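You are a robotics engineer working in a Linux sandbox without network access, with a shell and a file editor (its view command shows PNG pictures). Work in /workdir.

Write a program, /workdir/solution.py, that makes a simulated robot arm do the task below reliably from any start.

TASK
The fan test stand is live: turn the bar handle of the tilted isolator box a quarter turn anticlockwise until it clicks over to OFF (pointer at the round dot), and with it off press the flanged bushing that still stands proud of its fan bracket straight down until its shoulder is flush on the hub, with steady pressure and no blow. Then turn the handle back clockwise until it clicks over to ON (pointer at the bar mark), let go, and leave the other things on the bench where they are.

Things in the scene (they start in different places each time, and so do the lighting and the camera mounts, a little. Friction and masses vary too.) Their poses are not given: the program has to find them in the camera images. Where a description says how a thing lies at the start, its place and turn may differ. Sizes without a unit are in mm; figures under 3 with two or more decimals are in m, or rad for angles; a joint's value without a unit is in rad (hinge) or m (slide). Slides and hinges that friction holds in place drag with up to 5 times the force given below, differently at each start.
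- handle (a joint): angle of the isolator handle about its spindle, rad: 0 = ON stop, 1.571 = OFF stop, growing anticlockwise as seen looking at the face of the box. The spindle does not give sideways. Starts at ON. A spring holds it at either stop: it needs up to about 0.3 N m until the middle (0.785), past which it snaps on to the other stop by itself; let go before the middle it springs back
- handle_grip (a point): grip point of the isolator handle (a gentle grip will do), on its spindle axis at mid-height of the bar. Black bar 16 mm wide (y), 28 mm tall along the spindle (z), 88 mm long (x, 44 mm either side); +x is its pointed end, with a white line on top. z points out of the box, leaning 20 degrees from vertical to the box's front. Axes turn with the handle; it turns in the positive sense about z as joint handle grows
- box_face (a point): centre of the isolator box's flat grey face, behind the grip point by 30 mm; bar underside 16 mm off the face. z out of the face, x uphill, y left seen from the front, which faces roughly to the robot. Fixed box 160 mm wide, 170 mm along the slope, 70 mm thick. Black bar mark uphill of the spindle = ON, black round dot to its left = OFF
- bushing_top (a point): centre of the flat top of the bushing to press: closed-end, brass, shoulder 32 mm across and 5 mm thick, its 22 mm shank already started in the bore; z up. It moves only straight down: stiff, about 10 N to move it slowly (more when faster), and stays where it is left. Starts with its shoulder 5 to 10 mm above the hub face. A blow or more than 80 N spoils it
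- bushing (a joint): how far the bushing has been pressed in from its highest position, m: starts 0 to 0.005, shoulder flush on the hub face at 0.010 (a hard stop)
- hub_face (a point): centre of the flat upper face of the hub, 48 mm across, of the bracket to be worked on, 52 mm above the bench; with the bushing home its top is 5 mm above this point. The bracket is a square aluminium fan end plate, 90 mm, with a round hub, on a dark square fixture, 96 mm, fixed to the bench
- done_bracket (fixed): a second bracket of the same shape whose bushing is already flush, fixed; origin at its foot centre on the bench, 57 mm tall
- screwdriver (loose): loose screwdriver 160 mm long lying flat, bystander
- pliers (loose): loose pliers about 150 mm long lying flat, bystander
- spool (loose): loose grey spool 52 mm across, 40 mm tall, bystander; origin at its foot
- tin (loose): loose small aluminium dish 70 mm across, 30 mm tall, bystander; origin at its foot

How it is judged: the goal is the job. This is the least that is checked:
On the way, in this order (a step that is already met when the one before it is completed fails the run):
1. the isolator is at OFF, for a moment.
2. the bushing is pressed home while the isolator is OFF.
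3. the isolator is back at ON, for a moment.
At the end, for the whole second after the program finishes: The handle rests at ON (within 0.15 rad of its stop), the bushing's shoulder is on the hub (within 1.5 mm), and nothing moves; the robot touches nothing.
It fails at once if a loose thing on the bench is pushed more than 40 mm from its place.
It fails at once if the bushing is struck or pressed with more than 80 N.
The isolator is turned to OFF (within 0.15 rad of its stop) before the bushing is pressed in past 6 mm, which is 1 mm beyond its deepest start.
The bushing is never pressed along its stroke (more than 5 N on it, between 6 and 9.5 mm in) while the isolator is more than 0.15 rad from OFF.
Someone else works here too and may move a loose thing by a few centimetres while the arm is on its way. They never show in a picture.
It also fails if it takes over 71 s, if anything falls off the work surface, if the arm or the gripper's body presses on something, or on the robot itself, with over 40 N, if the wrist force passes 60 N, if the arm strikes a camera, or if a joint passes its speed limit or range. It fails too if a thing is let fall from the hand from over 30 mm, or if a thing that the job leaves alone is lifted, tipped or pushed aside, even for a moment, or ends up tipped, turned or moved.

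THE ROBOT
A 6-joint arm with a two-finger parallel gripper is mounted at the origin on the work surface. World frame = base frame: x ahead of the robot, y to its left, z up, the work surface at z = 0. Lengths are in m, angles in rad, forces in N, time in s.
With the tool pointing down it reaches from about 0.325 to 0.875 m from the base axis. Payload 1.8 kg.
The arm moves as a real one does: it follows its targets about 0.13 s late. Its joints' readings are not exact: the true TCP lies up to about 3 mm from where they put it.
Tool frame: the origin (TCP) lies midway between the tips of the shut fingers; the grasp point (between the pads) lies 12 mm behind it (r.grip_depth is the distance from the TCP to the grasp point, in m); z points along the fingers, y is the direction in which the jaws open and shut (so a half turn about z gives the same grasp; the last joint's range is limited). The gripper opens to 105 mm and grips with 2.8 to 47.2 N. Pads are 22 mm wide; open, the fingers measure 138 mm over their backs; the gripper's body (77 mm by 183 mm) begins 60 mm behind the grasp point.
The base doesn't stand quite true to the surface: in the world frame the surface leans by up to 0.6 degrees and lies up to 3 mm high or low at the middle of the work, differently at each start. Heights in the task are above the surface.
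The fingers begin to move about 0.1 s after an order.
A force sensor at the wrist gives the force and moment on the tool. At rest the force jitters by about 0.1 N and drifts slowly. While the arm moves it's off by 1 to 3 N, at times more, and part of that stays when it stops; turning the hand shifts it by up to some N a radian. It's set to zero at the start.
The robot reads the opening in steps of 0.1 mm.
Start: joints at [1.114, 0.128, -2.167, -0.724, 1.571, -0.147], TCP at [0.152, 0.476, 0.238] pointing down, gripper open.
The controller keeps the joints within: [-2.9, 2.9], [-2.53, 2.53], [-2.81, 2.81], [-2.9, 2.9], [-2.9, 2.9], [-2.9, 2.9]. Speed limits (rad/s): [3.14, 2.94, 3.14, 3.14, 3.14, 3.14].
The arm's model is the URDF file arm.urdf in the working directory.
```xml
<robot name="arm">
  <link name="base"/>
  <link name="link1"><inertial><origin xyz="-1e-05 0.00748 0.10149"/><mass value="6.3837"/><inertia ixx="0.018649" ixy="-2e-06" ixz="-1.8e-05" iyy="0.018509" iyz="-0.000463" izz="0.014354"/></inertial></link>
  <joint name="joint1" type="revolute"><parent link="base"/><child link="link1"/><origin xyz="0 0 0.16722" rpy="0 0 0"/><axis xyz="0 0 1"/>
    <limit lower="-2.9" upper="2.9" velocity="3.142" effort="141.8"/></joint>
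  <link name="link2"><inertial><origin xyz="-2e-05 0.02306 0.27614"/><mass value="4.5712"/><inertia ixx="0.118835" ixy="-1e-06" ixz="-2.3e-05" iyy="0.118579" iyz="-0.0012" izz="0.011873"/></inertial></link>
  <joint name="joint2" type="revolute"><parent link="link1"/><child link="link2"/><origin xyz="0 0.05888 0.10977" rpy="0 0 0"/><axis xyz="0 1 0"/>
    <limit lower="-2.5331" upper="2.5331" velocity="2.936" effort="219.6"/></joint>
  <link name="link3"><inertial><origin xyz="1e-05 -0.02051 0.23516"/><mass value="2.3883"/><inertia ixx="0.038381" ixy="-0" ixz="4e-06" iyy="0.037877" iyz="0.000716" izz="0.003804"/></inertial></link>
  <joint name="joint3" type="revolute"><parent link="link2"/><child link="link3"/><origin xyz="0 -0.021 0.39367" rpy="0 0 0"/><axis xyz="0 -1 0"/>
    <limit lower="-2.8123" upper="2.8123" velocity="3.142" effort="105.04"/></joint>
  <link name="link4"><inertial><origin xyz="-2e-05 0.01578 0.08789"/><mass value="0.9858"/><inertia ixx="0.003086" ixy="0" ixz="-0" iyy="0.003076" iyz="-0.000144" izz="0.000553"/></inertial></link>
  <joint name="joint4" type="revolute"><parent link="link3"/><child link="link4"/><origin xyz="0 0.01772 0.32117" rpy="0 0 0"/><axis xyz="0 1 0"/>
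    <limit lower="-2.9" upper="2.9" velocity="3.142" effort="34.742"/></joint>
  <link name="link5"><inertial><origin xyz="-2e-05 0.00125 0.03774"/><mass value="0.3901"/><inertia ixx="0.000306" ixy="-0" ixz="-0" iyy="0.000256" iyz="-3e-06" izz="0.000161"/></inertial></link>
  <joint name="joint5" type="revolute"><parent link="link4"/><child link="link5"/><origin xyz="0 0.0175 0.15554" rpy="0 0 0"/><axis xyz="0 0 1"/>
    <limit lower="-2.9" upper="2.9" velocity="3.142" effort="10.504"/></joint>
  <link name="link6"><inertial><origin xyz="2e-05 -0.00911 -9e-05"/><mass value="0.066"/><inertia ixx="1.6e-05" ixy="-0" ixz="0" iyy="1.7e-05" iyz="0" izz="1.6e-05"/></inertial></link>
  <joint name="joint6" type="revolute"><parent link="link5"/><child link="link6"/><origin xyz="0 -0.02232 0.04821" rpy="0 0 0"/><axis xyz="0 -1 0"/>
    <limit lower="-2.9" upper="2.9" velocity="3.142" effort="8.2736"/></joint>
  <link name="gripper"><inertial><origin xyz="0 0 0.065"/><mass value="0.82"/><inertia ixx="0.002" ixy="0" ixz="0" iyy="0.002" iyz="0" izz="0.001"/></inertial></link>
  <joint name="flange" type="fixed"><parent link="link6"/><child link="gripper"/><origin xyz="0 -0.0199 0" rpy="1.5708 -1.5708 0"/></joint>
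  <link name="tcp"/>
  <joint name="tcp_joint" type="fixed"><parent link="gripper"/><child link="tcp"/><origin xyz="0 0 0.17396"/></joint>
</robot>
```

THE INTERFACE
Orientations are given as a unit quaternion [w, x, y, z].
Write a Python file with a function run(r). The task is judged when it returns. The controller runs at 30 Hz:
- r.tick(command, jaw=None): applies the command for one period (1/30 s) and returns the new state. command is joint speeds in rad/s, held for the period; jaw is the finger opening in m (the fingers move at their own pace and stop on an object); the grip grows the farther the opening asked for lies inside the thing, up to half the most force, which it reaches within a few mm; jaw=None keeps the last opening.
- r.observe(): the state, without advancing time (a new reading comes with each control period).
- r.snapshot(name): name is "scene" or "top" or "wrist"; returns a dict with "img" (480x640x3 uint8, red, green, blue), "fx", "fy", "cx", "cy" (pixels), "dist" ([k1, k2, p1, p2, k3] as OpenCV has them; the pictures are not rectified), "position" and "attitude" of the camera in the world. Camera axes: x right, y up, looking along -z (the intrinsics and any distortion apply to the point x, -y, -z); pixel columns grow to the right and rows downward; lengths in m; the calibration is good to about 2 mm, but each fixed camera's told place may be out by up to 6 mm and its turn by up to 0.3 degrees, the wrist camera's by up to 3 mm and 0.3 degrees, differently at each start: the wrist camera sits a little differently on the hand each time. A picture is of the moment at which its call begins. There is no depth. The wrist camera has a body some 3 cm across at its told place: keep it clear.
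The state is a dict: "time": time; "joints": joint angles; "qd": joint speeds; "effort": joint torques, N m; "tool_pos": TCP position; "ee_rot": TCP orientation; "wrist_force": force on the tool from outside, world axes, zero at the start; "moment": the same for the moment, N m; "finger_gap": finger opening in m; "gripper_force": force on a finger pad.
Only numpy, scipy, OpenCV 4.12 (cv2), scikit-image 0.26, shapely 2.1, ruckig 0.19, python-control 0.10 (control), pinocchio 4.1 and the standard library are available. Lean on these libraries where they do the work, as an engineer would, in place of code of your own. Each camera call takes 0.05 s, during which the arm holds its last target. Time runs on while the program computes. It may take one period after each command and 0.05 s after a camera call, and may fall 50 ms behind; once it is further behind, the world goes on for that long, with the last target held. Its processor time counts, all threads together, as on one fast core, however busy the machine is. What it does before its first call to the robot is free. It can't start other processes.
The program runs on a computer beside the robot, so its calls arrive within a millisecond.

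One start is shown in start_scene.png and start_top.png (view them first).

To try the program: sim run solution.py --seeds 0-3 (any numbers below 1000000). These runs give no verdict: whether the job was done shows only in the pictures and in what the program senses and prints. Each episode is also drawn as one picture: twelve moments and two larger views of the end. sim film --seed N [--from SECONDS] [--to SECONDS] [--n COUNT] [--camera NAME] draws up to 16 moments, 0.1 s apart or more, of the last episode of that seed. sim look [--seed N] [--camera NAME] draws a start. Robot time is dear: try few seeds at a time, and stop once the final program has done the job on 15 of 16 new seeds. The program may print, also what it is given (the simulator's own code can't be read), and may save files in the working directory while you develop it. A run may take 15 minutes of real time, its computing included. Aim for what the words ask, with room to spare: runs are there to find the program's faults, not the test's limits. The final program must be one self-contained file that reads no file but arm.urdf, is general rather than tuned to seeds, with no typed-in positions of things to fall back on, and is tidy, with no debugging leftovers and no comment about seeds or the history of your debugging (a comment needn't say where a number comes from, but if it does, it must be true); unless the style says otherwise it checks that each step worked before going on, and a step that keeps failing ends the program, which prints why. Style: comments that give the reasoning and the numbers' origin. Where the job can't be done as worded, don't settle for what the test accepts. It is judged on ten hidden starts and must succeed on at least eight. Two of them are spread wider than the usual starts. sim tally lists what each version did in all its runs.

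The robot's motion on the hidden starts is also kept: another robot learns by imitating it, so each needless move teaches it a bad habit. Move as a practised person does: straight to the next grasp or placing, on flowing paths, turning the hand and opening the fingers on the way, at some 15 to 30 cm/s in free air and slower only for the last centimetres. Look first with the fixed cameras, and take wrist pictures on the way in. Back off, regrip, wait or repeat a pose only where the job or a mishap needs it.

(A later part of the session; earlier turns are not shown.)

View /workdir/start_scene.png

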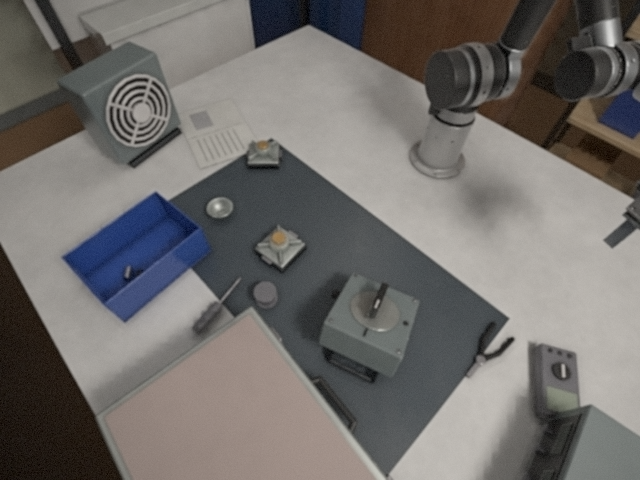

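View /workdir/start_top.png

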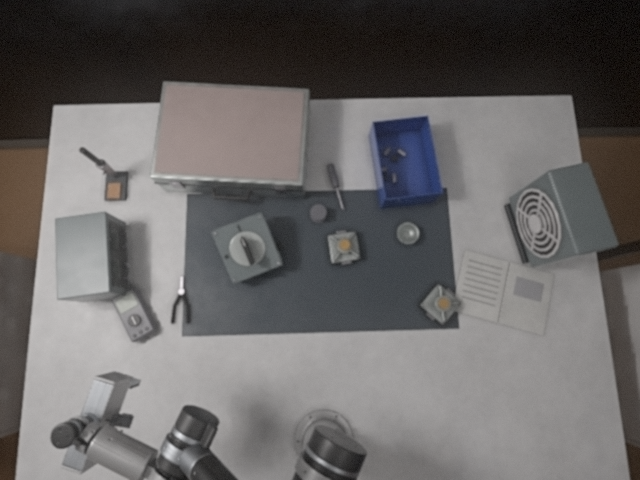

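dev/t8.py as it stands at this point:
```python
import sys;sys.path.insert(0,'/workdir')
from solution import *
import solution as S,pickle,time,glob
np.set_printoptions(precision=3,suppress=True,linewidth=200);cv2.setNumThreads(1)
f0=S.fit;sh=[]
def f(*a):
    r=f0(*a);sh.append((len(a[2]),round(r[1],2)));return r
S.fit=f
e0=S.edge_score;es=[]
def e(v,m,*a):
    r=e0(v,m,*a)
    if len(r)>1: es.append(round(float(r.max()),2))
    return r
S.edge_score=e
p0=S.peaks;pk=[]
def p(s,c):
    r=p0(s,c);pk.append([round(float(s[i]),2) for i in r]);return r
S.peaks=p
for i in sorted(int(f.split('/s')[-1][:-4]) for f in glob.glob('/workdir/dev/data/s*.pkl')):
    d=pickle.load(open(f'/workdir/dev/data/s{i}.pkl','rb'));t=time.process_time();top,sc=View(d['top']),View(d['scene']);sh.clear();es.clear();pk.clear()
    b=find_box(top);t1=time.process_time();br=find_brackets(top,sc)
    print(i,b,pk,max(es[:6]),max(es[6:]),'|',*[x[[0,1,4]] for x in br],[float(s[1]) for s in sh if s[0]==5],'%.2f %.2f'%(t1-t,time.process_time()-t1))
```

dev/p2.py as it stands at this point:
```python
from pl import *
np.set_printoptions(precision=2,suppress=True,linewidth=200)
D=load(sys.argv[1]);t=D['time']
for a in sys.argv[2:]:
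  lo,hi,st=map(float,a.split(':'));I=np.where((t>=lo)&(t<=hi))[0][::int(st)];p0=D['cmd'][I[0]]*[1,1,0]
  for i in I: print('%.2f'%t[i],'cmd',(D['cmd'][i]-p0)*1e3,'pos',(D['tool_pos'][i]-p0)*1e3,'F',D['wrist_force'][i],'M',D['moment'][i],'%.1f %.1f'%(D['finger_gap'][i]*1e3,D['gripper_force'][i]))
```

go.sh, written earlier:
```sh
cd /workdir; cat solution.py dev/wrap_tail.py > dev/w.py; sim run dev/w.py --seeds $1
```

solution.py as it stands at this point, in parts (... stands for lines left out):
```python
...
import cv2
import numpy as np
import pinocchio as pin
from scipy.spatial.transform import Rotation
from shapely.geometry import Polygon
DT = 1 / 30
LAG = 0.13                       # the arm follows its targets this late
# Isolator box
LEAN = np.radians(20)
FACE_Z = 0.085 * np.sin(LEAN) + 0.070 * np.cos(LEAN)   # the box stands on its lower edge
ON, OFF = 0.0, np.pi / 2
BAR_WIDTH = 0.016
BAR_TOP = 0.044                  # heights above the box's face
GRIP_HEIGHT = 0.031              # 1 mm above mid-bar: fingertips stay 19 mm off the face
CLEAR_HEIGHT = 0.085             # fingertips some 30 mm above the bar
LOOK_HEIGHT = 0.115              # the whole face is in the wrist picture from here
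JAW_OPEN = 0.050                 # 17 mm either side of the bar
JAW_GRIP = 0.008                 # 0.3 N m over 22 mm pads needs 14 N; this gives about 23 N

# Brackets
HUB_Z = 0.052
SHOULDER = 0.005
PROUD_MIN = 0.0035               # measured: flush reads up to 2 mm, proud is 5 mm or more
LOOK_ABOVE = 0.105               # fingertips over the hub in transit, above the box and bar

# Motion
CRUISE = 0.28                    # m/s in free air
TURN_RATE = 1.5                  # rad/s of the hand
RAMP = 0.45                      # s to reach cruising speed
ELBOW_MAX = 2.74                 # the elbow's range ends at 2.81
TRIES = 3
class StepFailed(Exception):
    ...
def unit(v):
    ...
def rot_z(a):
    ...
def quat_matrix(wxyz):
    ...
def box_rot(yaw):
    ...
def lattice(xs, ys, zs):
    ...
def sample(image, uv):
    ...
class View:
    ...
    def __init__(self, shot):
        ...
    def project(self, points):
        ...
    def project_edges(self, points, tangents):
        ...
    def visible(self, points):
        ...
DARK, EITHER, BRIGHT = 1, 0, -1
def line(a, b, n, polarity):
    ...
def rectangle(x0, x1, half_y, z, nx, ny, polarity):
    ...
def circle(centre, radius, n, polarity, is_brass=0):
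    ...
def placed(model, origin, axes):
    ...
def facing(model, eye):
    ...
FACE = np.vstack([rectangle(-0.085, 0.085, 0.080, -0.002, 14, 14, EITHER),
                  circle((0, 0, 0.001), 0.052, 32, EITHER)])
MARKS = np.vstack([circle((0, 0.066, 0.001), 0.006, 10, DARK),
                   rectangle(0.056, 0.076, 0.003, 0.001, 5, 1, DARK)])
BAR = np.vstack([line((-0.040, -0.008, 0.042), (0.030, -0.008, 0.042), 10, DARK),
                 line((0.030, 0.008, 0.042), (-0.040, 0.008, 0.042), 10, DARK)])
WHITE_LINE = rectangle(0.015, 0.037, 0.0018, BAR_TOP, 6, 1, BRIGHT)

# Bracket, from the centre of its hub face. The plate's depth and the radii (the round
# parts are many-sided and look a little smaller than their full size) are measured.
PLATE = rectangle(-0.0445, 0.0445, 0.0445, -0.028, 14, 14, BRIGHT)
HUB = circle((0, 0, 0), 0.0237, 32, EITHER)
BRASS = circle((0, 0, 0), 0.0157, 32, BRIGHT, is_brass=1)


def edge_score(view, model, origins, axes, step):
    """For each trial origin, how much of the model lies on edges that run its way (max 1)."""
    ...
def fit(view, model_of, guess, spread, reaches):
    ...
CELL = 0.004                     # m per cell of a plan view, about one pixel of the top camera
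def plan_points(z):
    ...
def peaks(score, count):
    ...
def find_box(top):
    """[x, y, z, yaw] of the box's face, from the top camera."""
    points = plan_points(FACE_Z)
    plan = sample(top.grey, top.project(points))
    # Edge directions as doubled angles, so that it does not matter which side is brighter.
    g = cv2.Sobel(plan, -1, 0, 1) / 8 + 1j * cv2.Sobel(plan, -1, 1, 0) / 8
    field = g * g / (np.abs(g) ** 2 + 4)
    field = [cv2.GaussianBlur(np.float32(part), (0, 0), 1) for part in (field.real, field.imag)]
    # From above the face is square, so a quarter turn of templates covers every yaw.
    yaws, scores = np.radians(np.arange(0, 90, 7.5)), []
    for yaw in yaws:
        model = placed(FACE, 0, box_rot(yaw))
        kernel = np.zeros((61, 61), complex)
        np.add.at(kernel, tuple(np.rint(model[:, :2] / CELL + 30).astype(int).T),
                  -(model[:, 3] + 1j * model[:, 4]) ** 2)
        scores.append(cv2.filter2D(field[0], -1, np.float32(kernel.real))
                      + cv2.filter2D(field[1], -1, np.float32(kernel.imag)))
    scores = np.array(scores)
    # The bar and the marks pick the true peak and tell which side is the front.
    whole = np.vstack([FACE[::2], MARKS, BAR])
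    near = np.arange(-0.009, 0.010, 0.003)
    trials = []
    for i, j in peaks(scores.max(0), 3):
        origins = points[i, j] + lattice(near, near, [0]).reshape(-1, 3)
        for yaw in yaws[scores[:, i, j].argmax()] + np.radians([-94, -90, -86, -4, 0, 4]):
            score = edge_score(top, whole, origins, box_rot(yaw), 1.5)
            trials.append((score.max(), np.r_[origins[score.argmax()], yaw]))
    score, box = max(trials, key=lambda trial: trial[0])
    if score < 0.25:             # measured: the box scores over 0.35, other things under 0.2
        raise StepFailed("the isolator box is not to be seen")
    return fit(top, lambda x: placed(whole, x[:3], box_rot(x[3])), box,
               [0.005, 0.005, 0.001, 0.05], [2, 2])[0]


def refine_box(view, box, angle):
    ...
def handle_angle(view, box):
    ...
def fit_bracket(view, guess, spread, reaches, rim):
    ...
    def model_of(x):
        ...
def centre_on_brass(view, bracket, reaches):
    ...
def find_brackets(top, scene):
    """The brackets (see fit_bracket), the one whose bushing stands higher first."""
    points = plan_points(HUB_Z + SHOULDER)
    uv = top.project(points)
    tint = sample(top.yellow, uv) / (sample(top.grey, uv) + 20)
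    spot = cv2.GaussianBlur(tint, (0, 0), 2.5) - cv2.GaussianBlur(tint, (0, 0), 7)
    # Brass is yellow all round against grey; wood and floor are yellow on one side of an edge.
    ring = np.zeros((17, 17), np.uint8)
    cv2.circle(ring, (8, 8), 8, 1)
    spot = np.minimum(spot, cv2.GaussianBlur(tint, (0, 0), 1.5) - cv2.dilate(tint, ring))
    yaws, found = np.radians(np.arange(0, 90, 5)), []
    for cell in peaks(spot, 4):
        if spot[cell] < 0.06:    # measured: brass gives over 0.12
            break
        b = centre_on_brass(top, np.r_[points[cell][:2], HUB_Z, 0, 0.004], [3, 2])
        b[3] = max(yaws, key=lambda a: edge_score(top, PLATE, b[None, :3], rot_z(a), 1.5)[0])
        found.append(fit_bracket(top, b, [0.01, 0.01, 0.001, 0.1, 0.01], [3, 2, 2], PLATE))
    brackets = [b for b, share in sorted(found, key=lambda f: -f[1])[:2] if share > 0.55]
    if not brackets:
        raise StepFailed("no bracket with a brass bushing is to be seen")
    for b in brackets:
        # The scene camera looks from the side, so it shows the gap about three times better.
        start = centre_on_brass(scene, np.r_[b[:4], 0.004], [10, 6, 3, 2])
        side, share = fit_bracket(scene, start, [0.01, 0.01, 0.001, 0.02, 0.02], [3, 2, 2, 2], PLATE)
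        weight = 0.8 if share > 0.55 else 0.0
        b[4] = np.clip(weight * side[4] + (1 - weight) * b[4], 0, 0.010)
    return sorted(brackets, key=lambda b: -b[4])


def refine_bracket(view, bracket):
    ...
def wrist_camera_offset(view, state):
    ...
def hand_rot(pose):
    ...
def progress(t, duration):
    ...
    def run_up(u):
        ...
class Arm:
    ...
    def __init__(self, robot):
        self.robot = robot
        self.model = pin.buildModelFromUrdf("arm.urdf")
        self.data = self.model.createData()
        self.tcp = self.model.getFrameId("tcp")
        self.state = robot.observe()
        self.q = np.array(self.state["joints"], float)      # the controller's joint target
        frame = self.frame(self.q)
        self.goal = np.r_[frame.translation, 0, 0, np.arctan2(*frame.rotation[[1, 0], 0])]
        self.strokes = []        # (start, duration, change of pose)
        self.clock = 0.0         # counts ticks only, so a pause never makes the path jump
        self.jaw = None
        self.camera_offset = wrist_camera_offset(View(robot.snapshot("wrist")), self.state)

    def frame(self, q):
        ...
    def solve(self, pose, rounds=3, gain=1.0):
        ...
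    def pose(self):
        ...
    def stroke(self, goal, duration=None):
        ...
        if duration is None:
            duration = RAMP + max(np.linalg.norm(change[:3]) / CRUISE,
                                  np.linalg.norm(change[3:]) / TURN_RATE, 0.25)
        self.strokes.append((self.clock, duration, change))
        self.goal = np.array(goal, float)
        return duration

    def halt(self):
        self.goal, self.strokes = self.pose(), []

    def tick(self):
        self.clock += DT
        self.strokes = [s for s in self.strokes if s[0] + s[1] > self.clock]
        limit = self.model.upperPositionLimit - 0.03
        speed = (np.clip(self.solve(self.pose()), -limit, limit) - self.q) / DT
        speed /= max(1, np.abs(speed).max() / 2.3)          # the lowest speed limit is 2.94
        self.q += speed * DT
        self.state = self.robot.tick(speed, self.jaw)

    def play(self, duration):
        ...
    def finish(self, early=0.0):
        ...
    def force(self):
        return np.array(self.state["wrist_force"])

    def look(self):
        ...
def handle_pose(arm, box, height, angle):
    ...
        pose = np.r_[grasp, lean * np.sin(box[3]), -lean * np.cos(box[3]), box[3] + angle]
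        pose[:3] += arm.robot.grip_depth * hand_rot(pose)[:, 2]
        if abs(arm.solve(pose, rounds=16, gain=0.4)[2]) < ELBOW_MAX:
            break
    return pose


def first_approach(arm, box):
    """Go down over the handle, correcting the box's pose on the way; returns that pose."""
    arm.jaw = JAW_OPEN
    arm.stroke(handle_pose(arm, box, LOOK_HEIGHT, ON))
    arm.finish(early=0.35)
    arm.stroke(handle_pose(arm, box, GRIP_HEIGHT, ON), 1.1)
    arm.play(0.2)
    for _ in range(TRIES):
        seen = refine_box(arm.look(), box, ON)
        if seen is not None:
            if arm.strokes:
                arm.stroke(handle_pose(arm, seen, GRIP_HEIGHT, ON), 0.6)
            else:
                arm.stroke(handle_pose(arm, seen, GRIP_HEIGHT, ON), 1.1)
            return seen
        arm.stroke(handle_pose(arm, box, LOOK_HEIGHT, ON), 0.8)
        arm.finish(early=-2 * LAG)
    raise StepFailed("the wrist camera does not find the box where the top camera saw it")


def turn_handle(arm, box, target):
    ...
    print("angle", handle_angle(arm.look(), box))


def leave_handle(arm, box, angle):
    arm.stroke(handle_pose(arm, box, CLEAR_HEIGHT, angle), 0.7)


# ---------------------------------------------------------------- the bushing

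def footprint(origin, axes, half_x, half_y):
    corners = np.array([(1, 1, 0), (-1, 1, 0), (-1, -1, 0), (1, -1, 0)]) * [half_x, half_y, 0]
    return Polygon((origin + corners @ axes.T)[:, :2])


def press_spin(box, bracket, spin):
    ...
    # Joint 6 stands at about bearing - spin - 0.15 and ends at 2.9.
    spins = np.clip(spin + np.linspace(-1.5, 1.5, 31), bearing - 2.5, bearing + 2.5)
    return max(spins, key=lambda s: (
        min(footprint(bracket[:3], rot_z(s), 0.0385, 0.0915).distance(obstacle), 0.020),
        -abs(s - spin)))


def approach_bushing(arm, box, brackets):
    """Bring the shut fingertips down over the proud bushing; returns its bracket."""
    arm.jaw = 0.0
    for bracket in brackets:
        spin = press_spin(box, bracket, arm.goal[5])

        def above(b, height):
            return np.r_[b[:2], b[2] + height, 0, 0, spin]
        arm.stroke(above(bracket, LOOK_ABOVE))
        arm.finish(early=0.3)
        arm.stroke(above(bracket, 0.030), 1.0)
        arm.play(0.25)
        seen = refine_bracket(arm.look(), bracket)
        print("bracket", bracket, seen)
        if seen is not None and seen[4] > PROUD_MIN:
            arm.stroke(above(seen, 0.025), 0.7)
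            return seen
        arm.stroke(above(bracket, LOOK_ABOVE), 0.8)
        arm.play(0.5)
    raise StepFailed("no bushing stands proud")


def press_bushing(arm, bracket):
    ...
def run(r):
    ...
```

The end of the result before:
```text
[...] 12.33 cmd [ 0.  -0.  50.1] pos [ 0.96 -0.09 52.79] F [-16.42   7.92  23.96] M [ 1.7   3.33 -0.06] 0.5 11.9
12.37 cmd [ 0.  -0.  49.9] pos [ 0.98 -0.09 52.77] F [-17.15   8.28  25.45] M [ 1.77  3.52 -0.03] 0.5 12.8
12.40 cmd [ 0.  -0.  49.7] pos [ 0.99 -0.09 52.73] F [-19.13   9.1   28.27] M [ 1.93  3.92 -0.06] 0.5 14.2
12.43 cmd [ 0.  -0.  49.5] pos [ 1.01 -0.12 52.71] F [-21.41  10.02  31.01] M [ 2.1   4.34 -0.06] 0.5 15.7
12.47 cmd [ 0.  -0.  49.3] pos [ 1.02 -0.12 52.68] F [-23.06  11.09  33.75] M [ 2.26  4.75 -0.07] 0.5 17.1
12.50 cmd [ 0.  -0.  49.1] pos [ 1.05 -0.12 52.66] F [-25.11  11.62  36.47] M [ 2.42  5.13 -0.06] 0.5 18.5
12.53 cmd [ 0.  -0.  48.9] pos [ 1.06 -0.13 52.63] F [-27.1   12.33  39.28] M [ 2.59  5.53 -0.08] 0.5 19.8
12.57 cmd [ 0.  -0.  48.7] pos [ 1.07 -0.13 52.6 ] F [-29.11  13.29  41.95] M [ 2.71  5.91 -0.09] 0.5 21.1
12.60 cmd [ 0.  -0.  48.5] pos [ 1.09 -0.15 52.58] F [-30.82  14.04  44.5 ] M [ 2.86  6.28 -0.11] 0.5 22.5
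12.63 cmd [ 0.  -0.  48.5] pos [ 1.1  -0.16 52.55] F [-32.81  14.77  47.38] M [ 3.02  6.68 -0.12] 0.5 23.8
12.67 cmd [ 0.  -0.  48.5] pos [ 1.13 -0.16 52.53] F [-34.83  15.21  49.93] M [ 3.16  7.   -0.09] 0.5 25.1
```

```bash
cd /workdir; cat > dev/ed.py <<'E'
s=open('solution.py').read()
def rep(a,b):
    global s
    assert s.count(a)==1,a
    s=s.replace(a,b)
rep('''CLEAR_HEIGHT = 0.085             # fingertips some 30 mm above the bar
LOOK_HEIGHT = 0.115 ''','''CLEAR_HEIGHT = 0.090             # fingertips some 35 mm above the bar
LOOK_HEIGHT = 0.115 ''')
rep('''JAW_GRIP = 0.008                 # 0.3 N m over 22 mm pads needs 14 N; this gives about 23 N
''','''JAW_GRIP = 0.008                 # 0.3 N m over 22 mm pads needs 14 N; this gives about 23 N
STOP_MARGIN = 0.03               # rad left to the spring, so the hand never forces the stop
AT_STOP = 0.10                   # rad; the job allows 0.15
''')
rep('''LOOK_ABOVE = 0.105               # fingertips over the hub in transit, above the box and bar
''','''LOOK_ABOVE = 0.115               # fingertips over the hub in transit, above the box and bar
TOUCH_MARGIN = 0.007             # the slow descent starts this far above the bushing as seen
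TOUCH_SPEED = 0.012              # m/s when meeting the bushing: no blow
PRESS_SPEED = 0.006              # m/s while it slides
SEAT_FORCE = 22.0                # the push aimed for, over the bushing's sliding drag
PRESS_MAX = 55.0                 # above 5 x 10 N of drag, below the wrist's 60 N
''')
rep('''TRIES = 3
''','''# The arm is about 15 N/mm stiff (measured), so yielding at this many m/s per N sheds a
# force in about 0.27 s: twice the lag, which keeps the loop from ringing.
GIVE = 0.00025
TRIES = 3
''')
rep("peaks(scores.max(0), 3)","peaks(scores.max(0), 5)")
a=s.index("    # Brass is yellow all round");b=s.index("    yaws, found =")
s=s[:a]+"    # Wood and floor are yellowish too, so a spot counts only if a plate fits around it.\n"+s[b:]
rep('''    for cell in peaks(spot, 4):
        if spot[cell] < 0.06:    # measured: brass gives over 0.12
            break
''','''    for cell in peaks(spot, 6):
''')
rep("if share > 0.55]","if share > 0.6]")
rep("rectangle(-0.0445, 0.0445, 0.0445,","rectangle(-0.0442, 0.0442, 0.0442,")
rep("0.0237","0.0235");rep("0.0157","0.0155")
rep('''    def halt(self):
        self.goal, self.strokes = self.pose(), []

    def tick(self):
        self.clock += DT
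''','''    def tick(self):
        self.clock += DT
        self.goal[:3] += GIVE * self.soft * self.force() * DT
''')
rep('''        self.jaw = None
''','''        self.jaw = None
        self.soft = np.zeros(3)  # 1 for each world axis along which the hand yields to force
        self.bias = np.zeros(3)
''')
rep('''        return np.array(self.state["wrist_force"])
''','''        return self.state["wrist_force"] - self.bias

    def tare(self):
        """Zero the force while the hand is free: the reading shifts by some N as it turns."""
        self.bias = np.array(self.state["wrist_force"])

    def play_until(self, condition, timeout):
        """Play on until the condition holds; returns whether it does."""
        for _ in range(round(timeout / DT)):
            if condition():
                break
            self.tick()
        return condition()
''')
a=s.index("def first_approach");b=s.index("# ---------------------------------------------------------------- the bushing")
s=s[:a]+'''def reach_for_handle(arm, box, angle):
    """Bring the open fingers down either side of the bar; returns the box's corrected pose."""
    arm.jaw = JAW_OPEN
    for _ in range(TRIES):
        arm.stroke(handle_pose(arm, box, LOOK_HEIGHT, angle))
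        arm.finish(early=0.4)
        arm.stroke(handle_pose(arm, box, GRIP_HEIGHT, angle), 1.15)
        arm.play(0.25)
        seen = refine_box(arm.look(), box, angle)
        if seen is not None:
            # The correction ends before the fingertips are level with the bar.
            arm.stroke(handle_pose(arm, seen, GRIP_HEIGHT, angle), 0.5)
            arm.finish()
            return seen
    arm.stroke(handle_pose(arm, box, LOOK_HEIGHT, angle))
    raise StepFailed("the wrist camera does not find the box where the top camera saw it")


def turn_handle(arm, box, angle, target):
    """Grip the bar, turn it to just short of the target stop and let go."""
    arm.tare()
    arm.jaw = JAW_GRIP
    gripped = arm.play_until(lambda: arm.state["gripper_force"] > 15, 1.0)
    if gripped and abs(arm.state["finger_gap"] - BAR_WIDTH) < 0.004:
        # The spindle does not give, so the hand does: 2 mm off its axis would cost 30 N.
        arm.soft[:] = 1
        end = target - STOP_MARGIN * np.sign(target - angle)
        turn = handle_pose(arm, box, GRIP_HEIGHT, end) - handle_pose(arm, box, GRIP_HEIGHT, angle)
        arm.stroke(arm.goal + turn, 1.6)
        arm.finish()
    arm.jaw = JAW_OPEN
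    released = arm.play_until(lambda: arm.state["finger_gap"] > BAR_WIDTH + 0.012, 1.5)
    arm.soft[:] = 0
    if not released:
        raise StepFailed("the fingers do not open")


def switch(arm, box, angle, target):
    """Turn the handle from angle to the target stop and start to leave; returns the box's pose."""
    for _ in range(TRIES):
        box = reach_for_handle(arm, box, angle)
        turn_handle(arm, box, angle, target)
        angle = handle_angle(arm.look(), box)
        arm.stroke(handle_pose(arm, box, CLEAR_HEIGHT, arm.goal[5] - box[3]), 0.7)
        arm.finish(early=0.35)
        if angle is None:
            arm.finish(early=-LAG)
            angle = handle_angle(arm.look(), box)
        if angle is None:
            raise StepFailed("the handle's pointer is not to be seen")
        print(f"handle at {angle:.2f} rad")
        if abs(angle - target) < AT_STOP:
            return box
    raise StepFailed(f"the handle does not stay at {'ON' if target == ON else 'OFF'}")


'''+s[b:]
a=s.index("def approach_bushing")
s=s[:a]+'''def above(bracket, height, spin):
    """Upright hand pose with the fingertips at a height over the hub face."""
    return np.r_[bracket[:2], bracket[2] + height, 0, 0, spin]


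def reach_for_bushing(arm, bracket, spin):
    """Start down over a bracket and look at it on the way; returns it as seen, or None."""
    arm.stroke(above(bracket, LOOK_ABOVE, spin))
    arm.finish(early=0.35)
    arm.stroke(above(bracket, SHOULDER + bracket[4] + TOUCH_MARGIN, spin), 1.15)
    arm.play(0.35)
    return refine_bracket(arm.look(), bracket)


def touch_bushing(arm, bracket, spin):
    """Finish the descent and creep on until the fingertips meet the top; returns if they did."""
    arm.stroke(above(bracket, SHOULDER + bracket[4] + TOUCH_MARGIN, spin), 0.6)
    arm.finish(early=0.1)
    arm.tare()
    while arm.goal[2] > bracket[2] - 0.005:
        arm.goal[2] -= TOUCH_SPEED * DT
        arm.tick()
        if arm.force()[2] > 4:   # clear of the 1 to 3 N error of a moving arm
            return True
    return False


def press_bushing(arm):
    """Push steadily down to the hard stop; returns how far the bushing went, None if unending.

    The drag may be anything from 10 to 50 N, so no fixed force marks the stop. The drag is
    measured over the first millimetres, and the stop is where a greater push moves nothing.
    """
    # Pushing down also bends the wrist outwards (measured: 0.8 N sideways per N), so the hand
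    # yields sideways; that keeps the push straight and the wrist's total force low.
    arm.soft[:2] = 1
    start, depths, drags, aim, travel = arm.state["tool_pos"][2], [], [], PRESS_MAX, None
    for _ in range(round(25 / DT)):
        push = np.linalg.norm(arm.force())
        depths.append(start - arm.state["tool_pos"][2])
        if 0.001 < depths[-1] < 0.003:       # past the arm's own flex, short of the stop
            drags.append(push)
        elif drags:
            aim = min(np.median(drags) + SEAT_FORCE, PRESS_MAX)
        stalled = len(depths) > 8 and depths[-1] - depths[-9] < 0.00012
        if stalled and push > aim - (2 if aim == PRESS_MAX else 8):
            travel = depths[-1]
            break
        if depths[-1] > 0.014:               # the whole stroke is 10 mm
            break
        arm.goal[2] -= min(GIVE * (aim - push), PRESS_SPEED) * DT
        arm.tick()
    arm.soft[:] = 0
    return travel


def lift(arm, bracket, spin):
    """Start straight up; returns once the path may bend towards the next place."""
    arm.stroke(above(bracket, LOOK_ABOVE, spin), 0.85)
    arm.play(0.4)


def seat_bushing(arm, box, brackets):
    """Press the proud bushing home, taking the likelier bracket first."""
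    arm.jaw = 0.0
    for bracket in brackets:
        spin, pressed = press_spin(box, bracket, arm.goal[5]), False
        for _ in range(TRIES):
            seen = reach_for_bushing(arm, bracket, spin)
            print("bracket", bracket, seen)
            if seen is None:
                lift(arm, bracket, spin)
                continue
            if seen[4] < PROUD_MIN:
                lift(arm, seen, spin)
                if pressed:
                    return
                break
            travel = press_bushing(arm) if touch_bushing(arm, seen, spin) else None
            pressed = True
            lift(arm, seen, spin)
            if travel is not None:
                print(f"bushing seen {seen[4] * 1e3:.1f} mm proud, pressed {travel * 1e3:.1f} mm")
                # A stop short of what the picture promised is settled by looking again.
                if travel > max(min(seen[4], 0.010) - 0.003, PROUD_MIN):
                    return
        else:
            raise StepFailed("the bushing does not go home" if pressed
                             else "the wrist camera does not find the bracket")
    raise StepFailed("no bushing stands proud")


def run(r):
    top, scene = View(r.snapshot("top")), View(r.snapshot("scene"))
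    arm = Arm(r)
    try:
        box, brackets = find_box(top), find_brackets(top, scene)
        box = switch(arm, box, ON, OFF)
        seat_bushing(arm, box, brackets)     # if this fails the stand is left switched off
        switch(arm, box, OFF, ON)
        print("Done: bushing home, isolator back ON.")
    except StepFailed as reason:
        print("Stopped:", reason)
    arm.finish(early=-2 * LAG)               # end at rest, clear of everything
'''
open('solution.py','w').write(s)
E
python dev/ed.py; python dev/t8.py | cut -d'|' -f2; sh dev/go.sh 5; python dev/pl.py 88365
```

View /workdir/dev/a.png

```text
 [ 0.503 -0.329  0.009] [0.607 0.02  0.001] [0.83, 0.95, 0.38, 0.32, 0.36, 0.38, 0.88, 0.81] 0.38 0.15
 [ 0.384 -0.293  0.006] [ 0.497 -0.161  0.   ] [0.93, 0.92, 0.28, 0.45, 0.22, 0.23, 0.85, 0.85] 0.31 0.14
 [ 0.469 -0.205  0.008] [ 0.587 -0.061  0.   ] [0.77, 0.9, 0.36, 0.27, 0.39, 0.35, 0.78, 0.88] 0.30 0.14
 [ 0.584 -0.299  0.008] [ 0.524 -0.063  0.001] [0.85, 0.91, 0.26, 0.39, 0.2, 0.35, 0.9, 0.83] 0.24 0.13
 [ 0.572 -0.38   0.007] [ 0.595 -0.119  0.   ] [0.95, 0.82, 0.32, 0.34, 0.2, 0.31, 0.76, 0.93] 0.27 0.09
 [ 0.535 -0.16   0.006] [ 0.445 -0.348  0.001] [0.98, 0.81, 0.42, 0.23, 0.47, 0.2, 0.84, 0.85] 0.28 0.14
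 [ 0.473 -0.013  0.003] [ 0.488 -0.325  0.002] [0.94, 0.78, 0.36, 0.34, 0.15, 0.42, 0.76, 0.72] 0.28 0.13
 [ 0.409 -0.303  0.007] [ 0.523 -0.161  0.003] [0.88, 0.94, 0.39, 0.19, 0.27, 0.35, 0.89, 0.88] 0.28 0.15
 [ 0.513 -0.06   0.01 ] [ 0.457 -0.262  0.   ] [0.89, 0.82, 0.35, 0.25, 0.44, 0.3, 0.82, 0.83] 0.31 0.17
 [ 0.443 -0.112  0.006] [ 0.538 -0.384  0.002] [0.92, 0.91, 0.28, 0.33, 0.23, 0.24, 0.89, 0.77] 0.32 0.15
 [ 0.601 -0.208  0.006] [ 0.433 -0.216  0.001] [0.97, 1.0, 0.39, 0.27, 0.3, 0.38, 0.85, 0.89] 0.27 0.14
 [ 0.425 -0.091  0.008] [ 0.444 -0.412  0.003] [0.86, 0.49, 0.82, 0.33, 0.32, 0.2, 0.91, 0.61] 0.27 0.14
 [ 0.441 -0.369  0.008] [ 0.505 -0.141  0.   ] [0.5, 0.8, 0.95, 0.32, 0.27, 0.25, 0.81, 0.86] 0.30 0.14
 [ 0.531 -0.384  0.009] [ 0.426 -0.183  0.   ] [0.93, 0.9, 0.5, 0.39, 0.22, 0.24, 0.8, 0.76] 0.29 0.14
 [ 0.422 -0.177  0.007] [ 0.589 -0.338  0.   ] [0.92, 0.81, 0.42, 0.25, 0.18, 0.43, 0.82, 0.82] 0.30 0.15
 [ 0.436 -0.198  0.008] [ 0.581 -0.373  0.001] [0.9, 0.78, 0.45, 0.4, 0.17, 0.31, 0.8, 0.65] 0.27 0.14
 [ 0.5   -0.381  0.008] [ 0.567 -0.228  0.001] [0.84, 0.94, 0.42, 0.49, 0.2, 0.28, 0.86, 0.77] 0.32 0.12
 [ 0.469 -0.163  0.007] [ 0.492 -0.293  0.002] [0.99, 0.91, 0.52, 0.35, 0.19, 0.2, 0.81, 0.88] 0.28 0.15
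 [ 0.553 -0.097  0.007] [ 0.453 -0.405  0.002] [0.4, 0.9, 0.4, 0.88, 0.17, 0.22, 0.86, 0.73] 0.26 0.09
 [ 0.558 -0.085  0.006] [ 0.467 -0.363  0.002] [0.94, 0.88, 0.38, 0.17, 0.57, 0.41, 0.84, 0.69] 0.25 0.16
seed 5: ran (18.2 s, 0.07 s of it while the program computed)
  peaks (forces smoothed over 0.04 s; joint_speed as a share of its limit): {'wrist_N': 28.02, 'joint_speed': 0.43}
  printed:
    handle at 1.56 rad
    bracket [ 0.5349 -0.1599  0.0522  0.9578  0.0063] [ 0.5358 -0.1578  0.0478  0.9979  0.0066]
    bushing seen 6.6 mm proud, pressed 5.3 mm
    handle at -0.01 rad
    Done: bushing home, isolator back ON.
    log 88365
seed 5 drawn, picture: /workdir/pics/film_24_5.png
1 run
```

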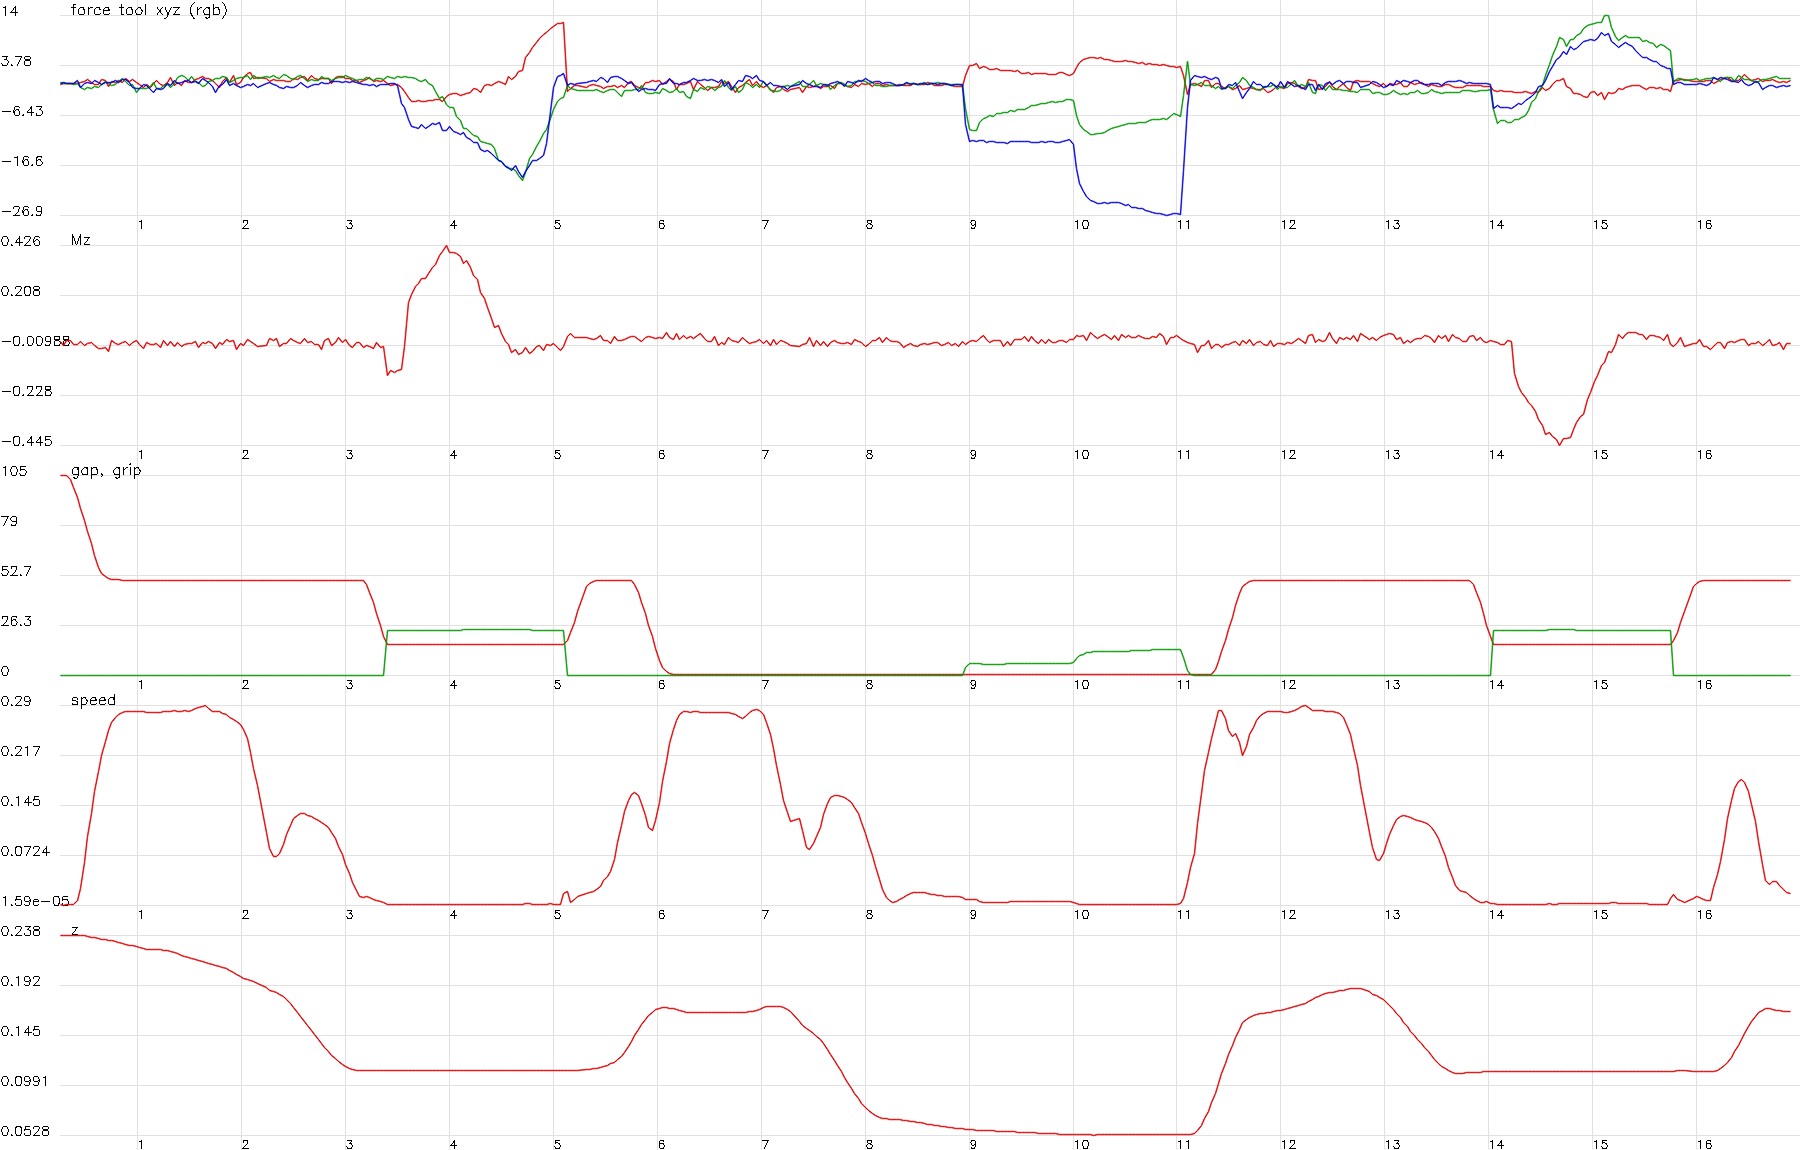

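```bash
cd /workdir/dev; python p2.py 88365 3.2:5.6:3 8.0:11.2:3 13.6:16.2:3
```

View /workdir/pics/film_24_5.png

```text
3.20 cmd [  0.     0.   111.03] pos [ -0.28   0.73 112.28] F [ 0.83 -1.26  0.49] M [-0.09  0.17 -0.01] 47.9 0.0
3.30 cmd [  0.     0.   111.03] pos [  0.48   0.25 112.74] F [ 0.46 -1.01  0.75] M [-0.06  0.19 -0.02] 32.4 0.0
3.40 cmd [  0.     0.   111.03] pos [  0.75   0.02 112.87] F [ 0.01 -1.46  0.13] M [0.06 0.31 0.18] 16.0 23.6
3.50 cmd [ -0.02  -0.01 111.03] pos [  0.77   0.02 112.87] F [-0.2  -1.36  0.21] M [0.07 0.36 0.17] 16.0 23.6
3.60 cmd [ -0.09  -0.02 111.1 ] pos [  0.82   0.03 112.85] F [-5.16 -1.73  5.92] M [ 0.07  0.72 -0.14] 16.0 23.6
3.70 cmd [ -0.26  -0.04 111.28] pos [  0.85   0.05 112.84] F [-6.23 -1.33  7.36] M [ 0.14  0.91 -0.19] 16.0 23.6
3.80 cmd [ -0.43  -0.05 111.46] pos [  0.83   0.09 112.83] F [-6.23 -0.98  7.07] M [ 0.36  0.89 -0.16] 16.0 23.6
3.90 cmd [ -0.6   -0.03 111.63] pos [  0.83   0.14 112.85] F [-6.62  1.85  6.09] M [ 0.72  0.94 -0.11] 16.0 23.6
4.00 cmd [ -0.8    0.04 111.81] pos [  0.82   0.2  112.84] F [-6.76  3.33  7.  ] M [ 1.04  1.09 -0.  ] 16.0 23.7
4.10 cmd [ -1.     0.15 112.01] pos [  0.78   0.28 112.83] F [-9.35  4.96  7.78] M [1.41 1.34 0.16] 16.0 23.7
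4.20 cmd [ -1.27   0.32 112.2 ] pos [  0.74   0.34 112.82] F [-11.19   6.29   8.26] M [1.69 1.68 0.32] 16.0 23.7
4.30 cmd [ -1.58   0.51 112.42] pos [  0.69   0.42 112.79] F [-13.95   6.45   9.54] M [1.67 2.08 0.45] 16.0 23.7
4.40 cmd [ -1.94   0.7  112.67] pos [  0.63   0.49 112.76] F [-14.67   6.42  10.08] M [1.66 2.45 0.57] 16.0 23.8
4.50 cmd [ -2.37   0.91 112.93] pos [  0.58   0.53 112.73] F [-18.61   7.23  10.3 ] M [1.76 2.98 0.7 ] 16.0 23.8
4.60 cmd [ -2.88   1.11 113.2 ] pos [  0.52   0.58 112.69] F [-21.2    6.38  11.34] M [1.63 3.48 0.76] 16.0 23.8
4.70 cmd [ -3.44   1.29 113.48] pos [  0.46   0.59 112.64] F [-24.29   6.39  11.79] M [1.6  3.96 0.76] 16.1 23.8
4.80 cmd [ -4.01   1.51 113.77] pos [  0.32   0.55 112.59] F [-18.25   8.4   10.28] M [1.87 2.82 0.82] 16.0 23.7
4.90 cmd [ -4.45   1.75 114.04] pos [  0.22   0.54 112.55] F [-14.45   9.91  10.59] M [1.99 2.17 0.84] 16.0 23.6
5.00 cmd [ -4.77   2.04 114.23] pos [  0.11   0.51 112.64] F [-5.54 11.54 -0.84] M [2.28 1.35 0.89] 16.0 23.6
5.10 cmd [ -4.89   2.36 114.19] pos [  0.07   0.49 112.64] F [-2.41 12.49 -2.7 ] M [2.35 0.98 0.91] 16.0 23.6
5.20 cmd [ -4.94   2.46 114.17] pos [  0.27  -0.77 112.75] F [-1.2  -0.49 -0.28] M [-0.06  0.3  -0.04] 27.8 0.0
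5.35 cmd [ -5.04   2.44 114.46] pos [ -1.48  -0.81 113.84] F [-1.16 -0.49 -0.78] M [-0.06  0.32 -0.03] 48.3 0.0
5.45 cmd [ -6.16   2.14 118.32] pos [ -2.45   0.41 115.25] F [-1.1  -0.6  -1.65] M [-0.03  0.3  -0.04] 49.8 0.0
5.55 cmd [ -9.09   1.35 128.43] pos [ -4.03   1.2  118.49] F [-0.62 -0.67 -1.61] M [-0.04  0.31 -0.  ] 50.0 0.0
8.00 cmd [ 0.    0.   68.23] pos [ 2.84 -1.62 78.59] F [ 0.39 -0.24 -1.02] M [-0.02  0.01  0.02] 0.5 0.0
8.10 cmd [ 0.   -0.   66.11] pos [ 1.96 -1.2  70.63] F [-0.38 -0.05 -0.42] M [ 0.01  0.02 -0.01] 0.5 0.0
8.20 cmd [ 0.   -0.   64.84] pos [ 1.47 -1.   67.67] F [-0.66 -0.31 -0.13] M [-0.01  0.06 -0.02] 0.5 0.0
8.30 cmd [ 0.   -0.   63.64] pos [ 1.63 -1.07 67.17] F [-0.33 -0.37  0.31] M [-0.02  0.03 -0.01] 0.5 0.0
8.40 cmd [ 0.   -0.   62.44] pos [ 1.56 -1.03 66.24] F [-0.05 -0.37 -0.18] M [-0.03  0.01  0.01] 0.5 0.0
8.50 cmd [ 0.   -0.   61.24] pos [ 1.23 -0.89 64.57] F [-0.15 -0.19  0.13] M [-0.01  0.    0.02] 0.5 0.0
8.60 cmd [ 0.   -0.   60.04] pos [ 0.93 -0.76 62.79] F [-0.23  0.17  0.21] M [-0.02  0.03  0.01] 0.5 0.0
8.70 cmd [ 0.   -0.   58.84] pos [ 0.72 -0.83 61.3 ] F [ 0.27 -0.45  0.13] M [-0.01  0.03  0.  ] 0.5 0.0
8.80 cmd [ 0.   -0.   57.64] pos [ 0.65 -0.81 59.99] F [-0.18 -0.29  0.21] M [-0.05  0.05  0.  ] 0.5 0.0
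8.90 cmd [ 0.   -0.   56.44] pos [ 0.64 -0.8  58.77] F [-0.26 -0.64  0.25] M [-0.03  0.04  0.02] 0.5 0.0
9.00 cmd [-0.05  0.02 55.44] pos [ 0.75 -0.84 57.84] F [-9.57  3.24 11.72] M [ 0.77  1.93 -0.01] 0.5 6.0
9.10 cmd [-0.29  0.11 54.84] pos [ 0.73 -0.83 57.07] F [-8.15  2.73 11.67] M [ 0.66  1.58 -0.02] 0.5 5.8
9.20 cmd [-0.49  0.2  54.24] pos [ 0.71 -0.83 56.64] F [-6.68  2.61 11.72] M [ 0.62  1.44 -0.  ] 0.5 5.8
9.30 cmd [-0.66  0.28 53.64] pos [ 0.7  -0.81 56.24] F [-6.36  2.43 12.05] M [ 0.57  1.33 -0.01] 0.5 5.8
9.40 cmd [-0.82  0.35 53.04] pos [ 0.71 -0.82 55.82] F [-5.75  2.32 11.76] M [0.55 1.25 0.01] 0.5 5.8
9.50 cmd [-0.96  0.43 52.44] pos [ 0.69 -0.8  55.35] F [-5.46  1.78 11.72] M [ 0.5   1.13 -0.01] 0.5 5.8
9.60 cmd [-1.1   0.49 51.85] pos [ 0.68 -0.8  54.87] F [-4.73  1.65 12.11] M [ 0.49  1.05 -0.03] 0.5 5.8
9.70 cmd [-1.22  0.54 51.28] pos [ 0.68 -0.79 54.4 ] F [-4.31  1.96 11.81] M [ 0.48  0.95 -0.01] 0.5 5.8
9.80 cmd [-1.33  0.6  50.7 ] pos [ 0.67 -0.78 53.91] F [-3.93  1.76 11.9 ] M [ 0.45  0.86 -0.  ] 0.5 5.8
9.90 cmd [-1.43  0.66 50.13] pos [ 0.66 -0.78 53.44] F [-3.8   2.11 11.89] M [ 0.43  0.83 -0.01] 0.5 5.8
10.00 cmd [-1.53  0.72 49.54] pos [ 0.65 -0.78 52.95] F [-3.7   1.86 12.48] M [ 0.45  0.81 -0.02] 0.5 6.3
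10.10 cmd [-1.69  0.8  49.1 ] pos [ 0.72 -0.8  52.83] F [-9.85  4.57 21.9 ] M [ 0.96  2.09 -0.03] 0.5 11.0
10.20 cmd [-1.96  0.93 48.85] pos [ 0.74 -0.8  52.8 ] F [-10.98   4.83  24.03] M [ 1.06  2.36 -0.03] 0.5 12.3
10.30 cmd [-2.23  1.07 48.63] pos [ 0.75 -0.81 52.83] F [-10.39   4.55  24.19] M [ 1.03  2.25 -0.04] 0.5 12.4
10.40 cmd [-2.49  1.19 48.4 ] pos [ 0.72 -0.8  52.82] F [-9.53  4.27 24.2 ] M [ 0.94  2.08 -0.03] 0.5 12.3
10.50 cmd [-2.72  1.31 48.16] pos [ 0.71 -0.8  52.82] F [-8.88  4.48 24.71] M [ 0.91  1.96 -0.02] 0.5 12.5
10.60 cmd [-2.95  1.43 47.94] pos [ 0.7  -0.8  52.82] F [-8.71  4.   25.13] M [ 0.89  1.88 -0.02] 0.5 12.7
10.70 cmd [-3.17  1.54 47.72] pos [ 0.69 -0.8  52.81] F [-8.44  3.66 25.85] M [ 0.86  1.82 -0.02] 0.5 13.0
10.80 cmd [-3.38  1.65 47.51] pos [ 0.7  -0.79 52.83] F [-7.94  3.6  26.33] M [ 0.83  1.76 -0.02] 0.5 13.3
10.90 cmd [-3.43  1.68 47.8 ] pos [ 0.7  -0.79 52.83] F [-7.82  3.5  26.72] M [0.78 1.69 0.01] 0.5 13.5
11.00 cmd [-3.29  1.61 52.74] pos [ 0.68 -0.79 52.83] F [-6.87  3.21 26.43] M [ 0.73  1.56 -0.03] 0.5 13.3
11.10 cmd [-2.87  1.4  66.72] pos [ 0.11 -0.57 53.04] F [ 4.5  -1.92  5.03] M [-0.32 -0.72  0.  ] 0.5 2.3
11.20 cmd [-2.19  1.07 89.53] pos [-4.09  1.3  57.15] F [-0.28 -0.28 -1.52] M [-0.02  0.04  0.04] 0.5 0.0
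13.62 cmd [  0.     0.   110.86] pos [ -4.74  -0.92 112.05] F [-1.61 -0.39 -1.09] M [-0.06  0.33 -0.02] 50.0 0.0
13.72 cmd [  0.09   0.01 110.6 ] pos [ -2.24  -0.35 109.78] F [-1.54 -0.86 -1.2 ] M [-0.04  0.33 -0.02] 50.0 0.0
13.82 cmd [  0.09   0.01 110.6 ] pos [ -0.67   0.   110.6 ] F [-1.33 -0.53 -0.62] M [-0.02  0.3  -0.03] 50.0 0.0
13.92 cmd [  0.09   0.01 110.6 ] pos [ -0.05   0.15 111.07] F [-1.39 -0.51 -0.51] M [-0.06  0.32 -0.04] 38.2 0.0
14.02 cmd [  0.09   0.01 110.6 ] pos [  0.2    0.42 111.24] F [-1.24 -0.71 -0.23] M [-0.05  0.33 -0.02] 20.0 0.0
14.12 cmd [ -0.01  -0.02 110.66] pos [  0.1    0.42 111.16] F [-8.54 -2.22  2.  ] M [-0.35  1.69 -0.07] 16.0 23.6
14.22 cmd [ -0.19  -0.05 110.74] pos [  0.11   0.43 111.17] F [-9.03 -2.43  2.04] M [-0.34  1.69 -0.08] 16.0 23.6
14.32 cmd [ -0.36  -0.09 110.81] pos [  0.11   0.42 111.18] F [-7.79 -2.42  1.69] M [-0.49  1.56  0.1 ] 16.0 23.6
14.42 cmd [ -0.5   -0.13 110.87] pos [  0.18   0.41 111.21] F [-4.45 -2.07  1.12] M [-0.49  1.13  0.15] 16.0 23.6
14.52 cmd [ -0.54  -0.15 110.92] pos [  0.26   0.4  111.26] F [-0.55 -0.88  0.1 ] M [-0.49  0.48  0.22] 16.0 23.7
14.62 cmd [ -0.46  -0.16 110.94] pos [  0.36   0.36 111.33] F [ 6.44 -1.38 -1.35] M [-0.57 -0.44  0.22] 16.0 23.7
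14.72 cmd [ -0.21  -0.18 110.92] pos [  0.5    0.34 111.4 ] F [10.51 -1.8  -3.1 ] M [-0.71 -0.94  0.16] 16.0 23.7
14.82 cmd [  0.07  -0.24 110.86] pos [  0.7    0.31 111.49] F [ 9.01 -5.73 -4.33] M [-1.15 -0.67 -0.04] 16.0 23.7
14.92 cmd [  0.34  -0.38 110.78] pos [  0.89   0.24 111.56] F [10.38 -8.34 -5.63] M [-1.63 -0.67 -0.29] 16.0 23.7
15.02 cmd [  0.64  -0.58 110.66] pos [  1.04   0.14 111.61] F [10.49 -9.19 -5.75] M [-1.83 -0.64 -0.51] 16.0 23.6
15.12 cmd [  0.94  -0.8  110.53] pos [  1.2    0.01 111.7 ] F [  9.53 -12.51  -7.3 ] M [-2.17 -0.59 -0.72] 16.0 23.6
15.22 cmd [  1.2   -1.07 110.38] pos [  1.36  -0.22 111.72] F [ 6.16 -8.9  -6.58] M [-1.39 -0.15 -0.5 ] 16.0 23.6
15.32 cmd [  1.39  -1.27 110.25] pos [  1.48  -0.41 111.75] F [ 6.13 -9.11 -6.91] M [-1.34  0.   -0.53] 16.0 23.6
15.42 cmd [  1.57  -1.47 110.11] pos [  1.56  -0.59 111.76] F [ 4.65 -8.97 -5.65] M [-1.31  0.2  -0.52] 16.0 23.6
15.52 cmd [  1.71  -1.67 110.01] pos [  1.62  -0.75 111.77] F [ 2.48 -8.74 -5.09] M [-1.24  0.42 -0.46] 16.0 23.6
15.62 cmd [  1.8   -1.85 109.93] pos [  1.65  -0.86 111.77] F [ 1.59 -7.34 -4.33] M [-1.08  0.58 -0.41] 16.0 23.6
15.72 cmd [  1.88  -2.02 109.86] pos [  1.66  -0.9  111.77] F [ 0.79 -7.07 -3.26] M [-0.94  0.69 -0.36] 16.0 23.6
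15.82 cmd [  1.93  -2.12 109.84] pos [  1.83   0.03 112.  ] F [ 0.84 -0.89 -0.01] M [-0.05  0.19 -0.01] 22.4 0.0
15.97 cmd [  1.95  -2.12 109.9 ] pos [  2.18   0.02 111.58] F [ 0.36 -0.8   0.27] M [-0.04  0.21 -0.  ] 46.4 0.0
16.07 cmd [  1.04  -2.1  112.24] pos [  2.37  -0.91 111.11] F [ 0.36 -0.83  0.26] M [-0.06  0.2  -0.  ] 49.5 0.0
16.17 cmd [ -2.33  -2.03 120.85] pos [  2.6   -1.36 111.42] F [ 0.52 -1.27 -1.05] M [-0.11  0.23 -0.01] 49.9 0.0
```

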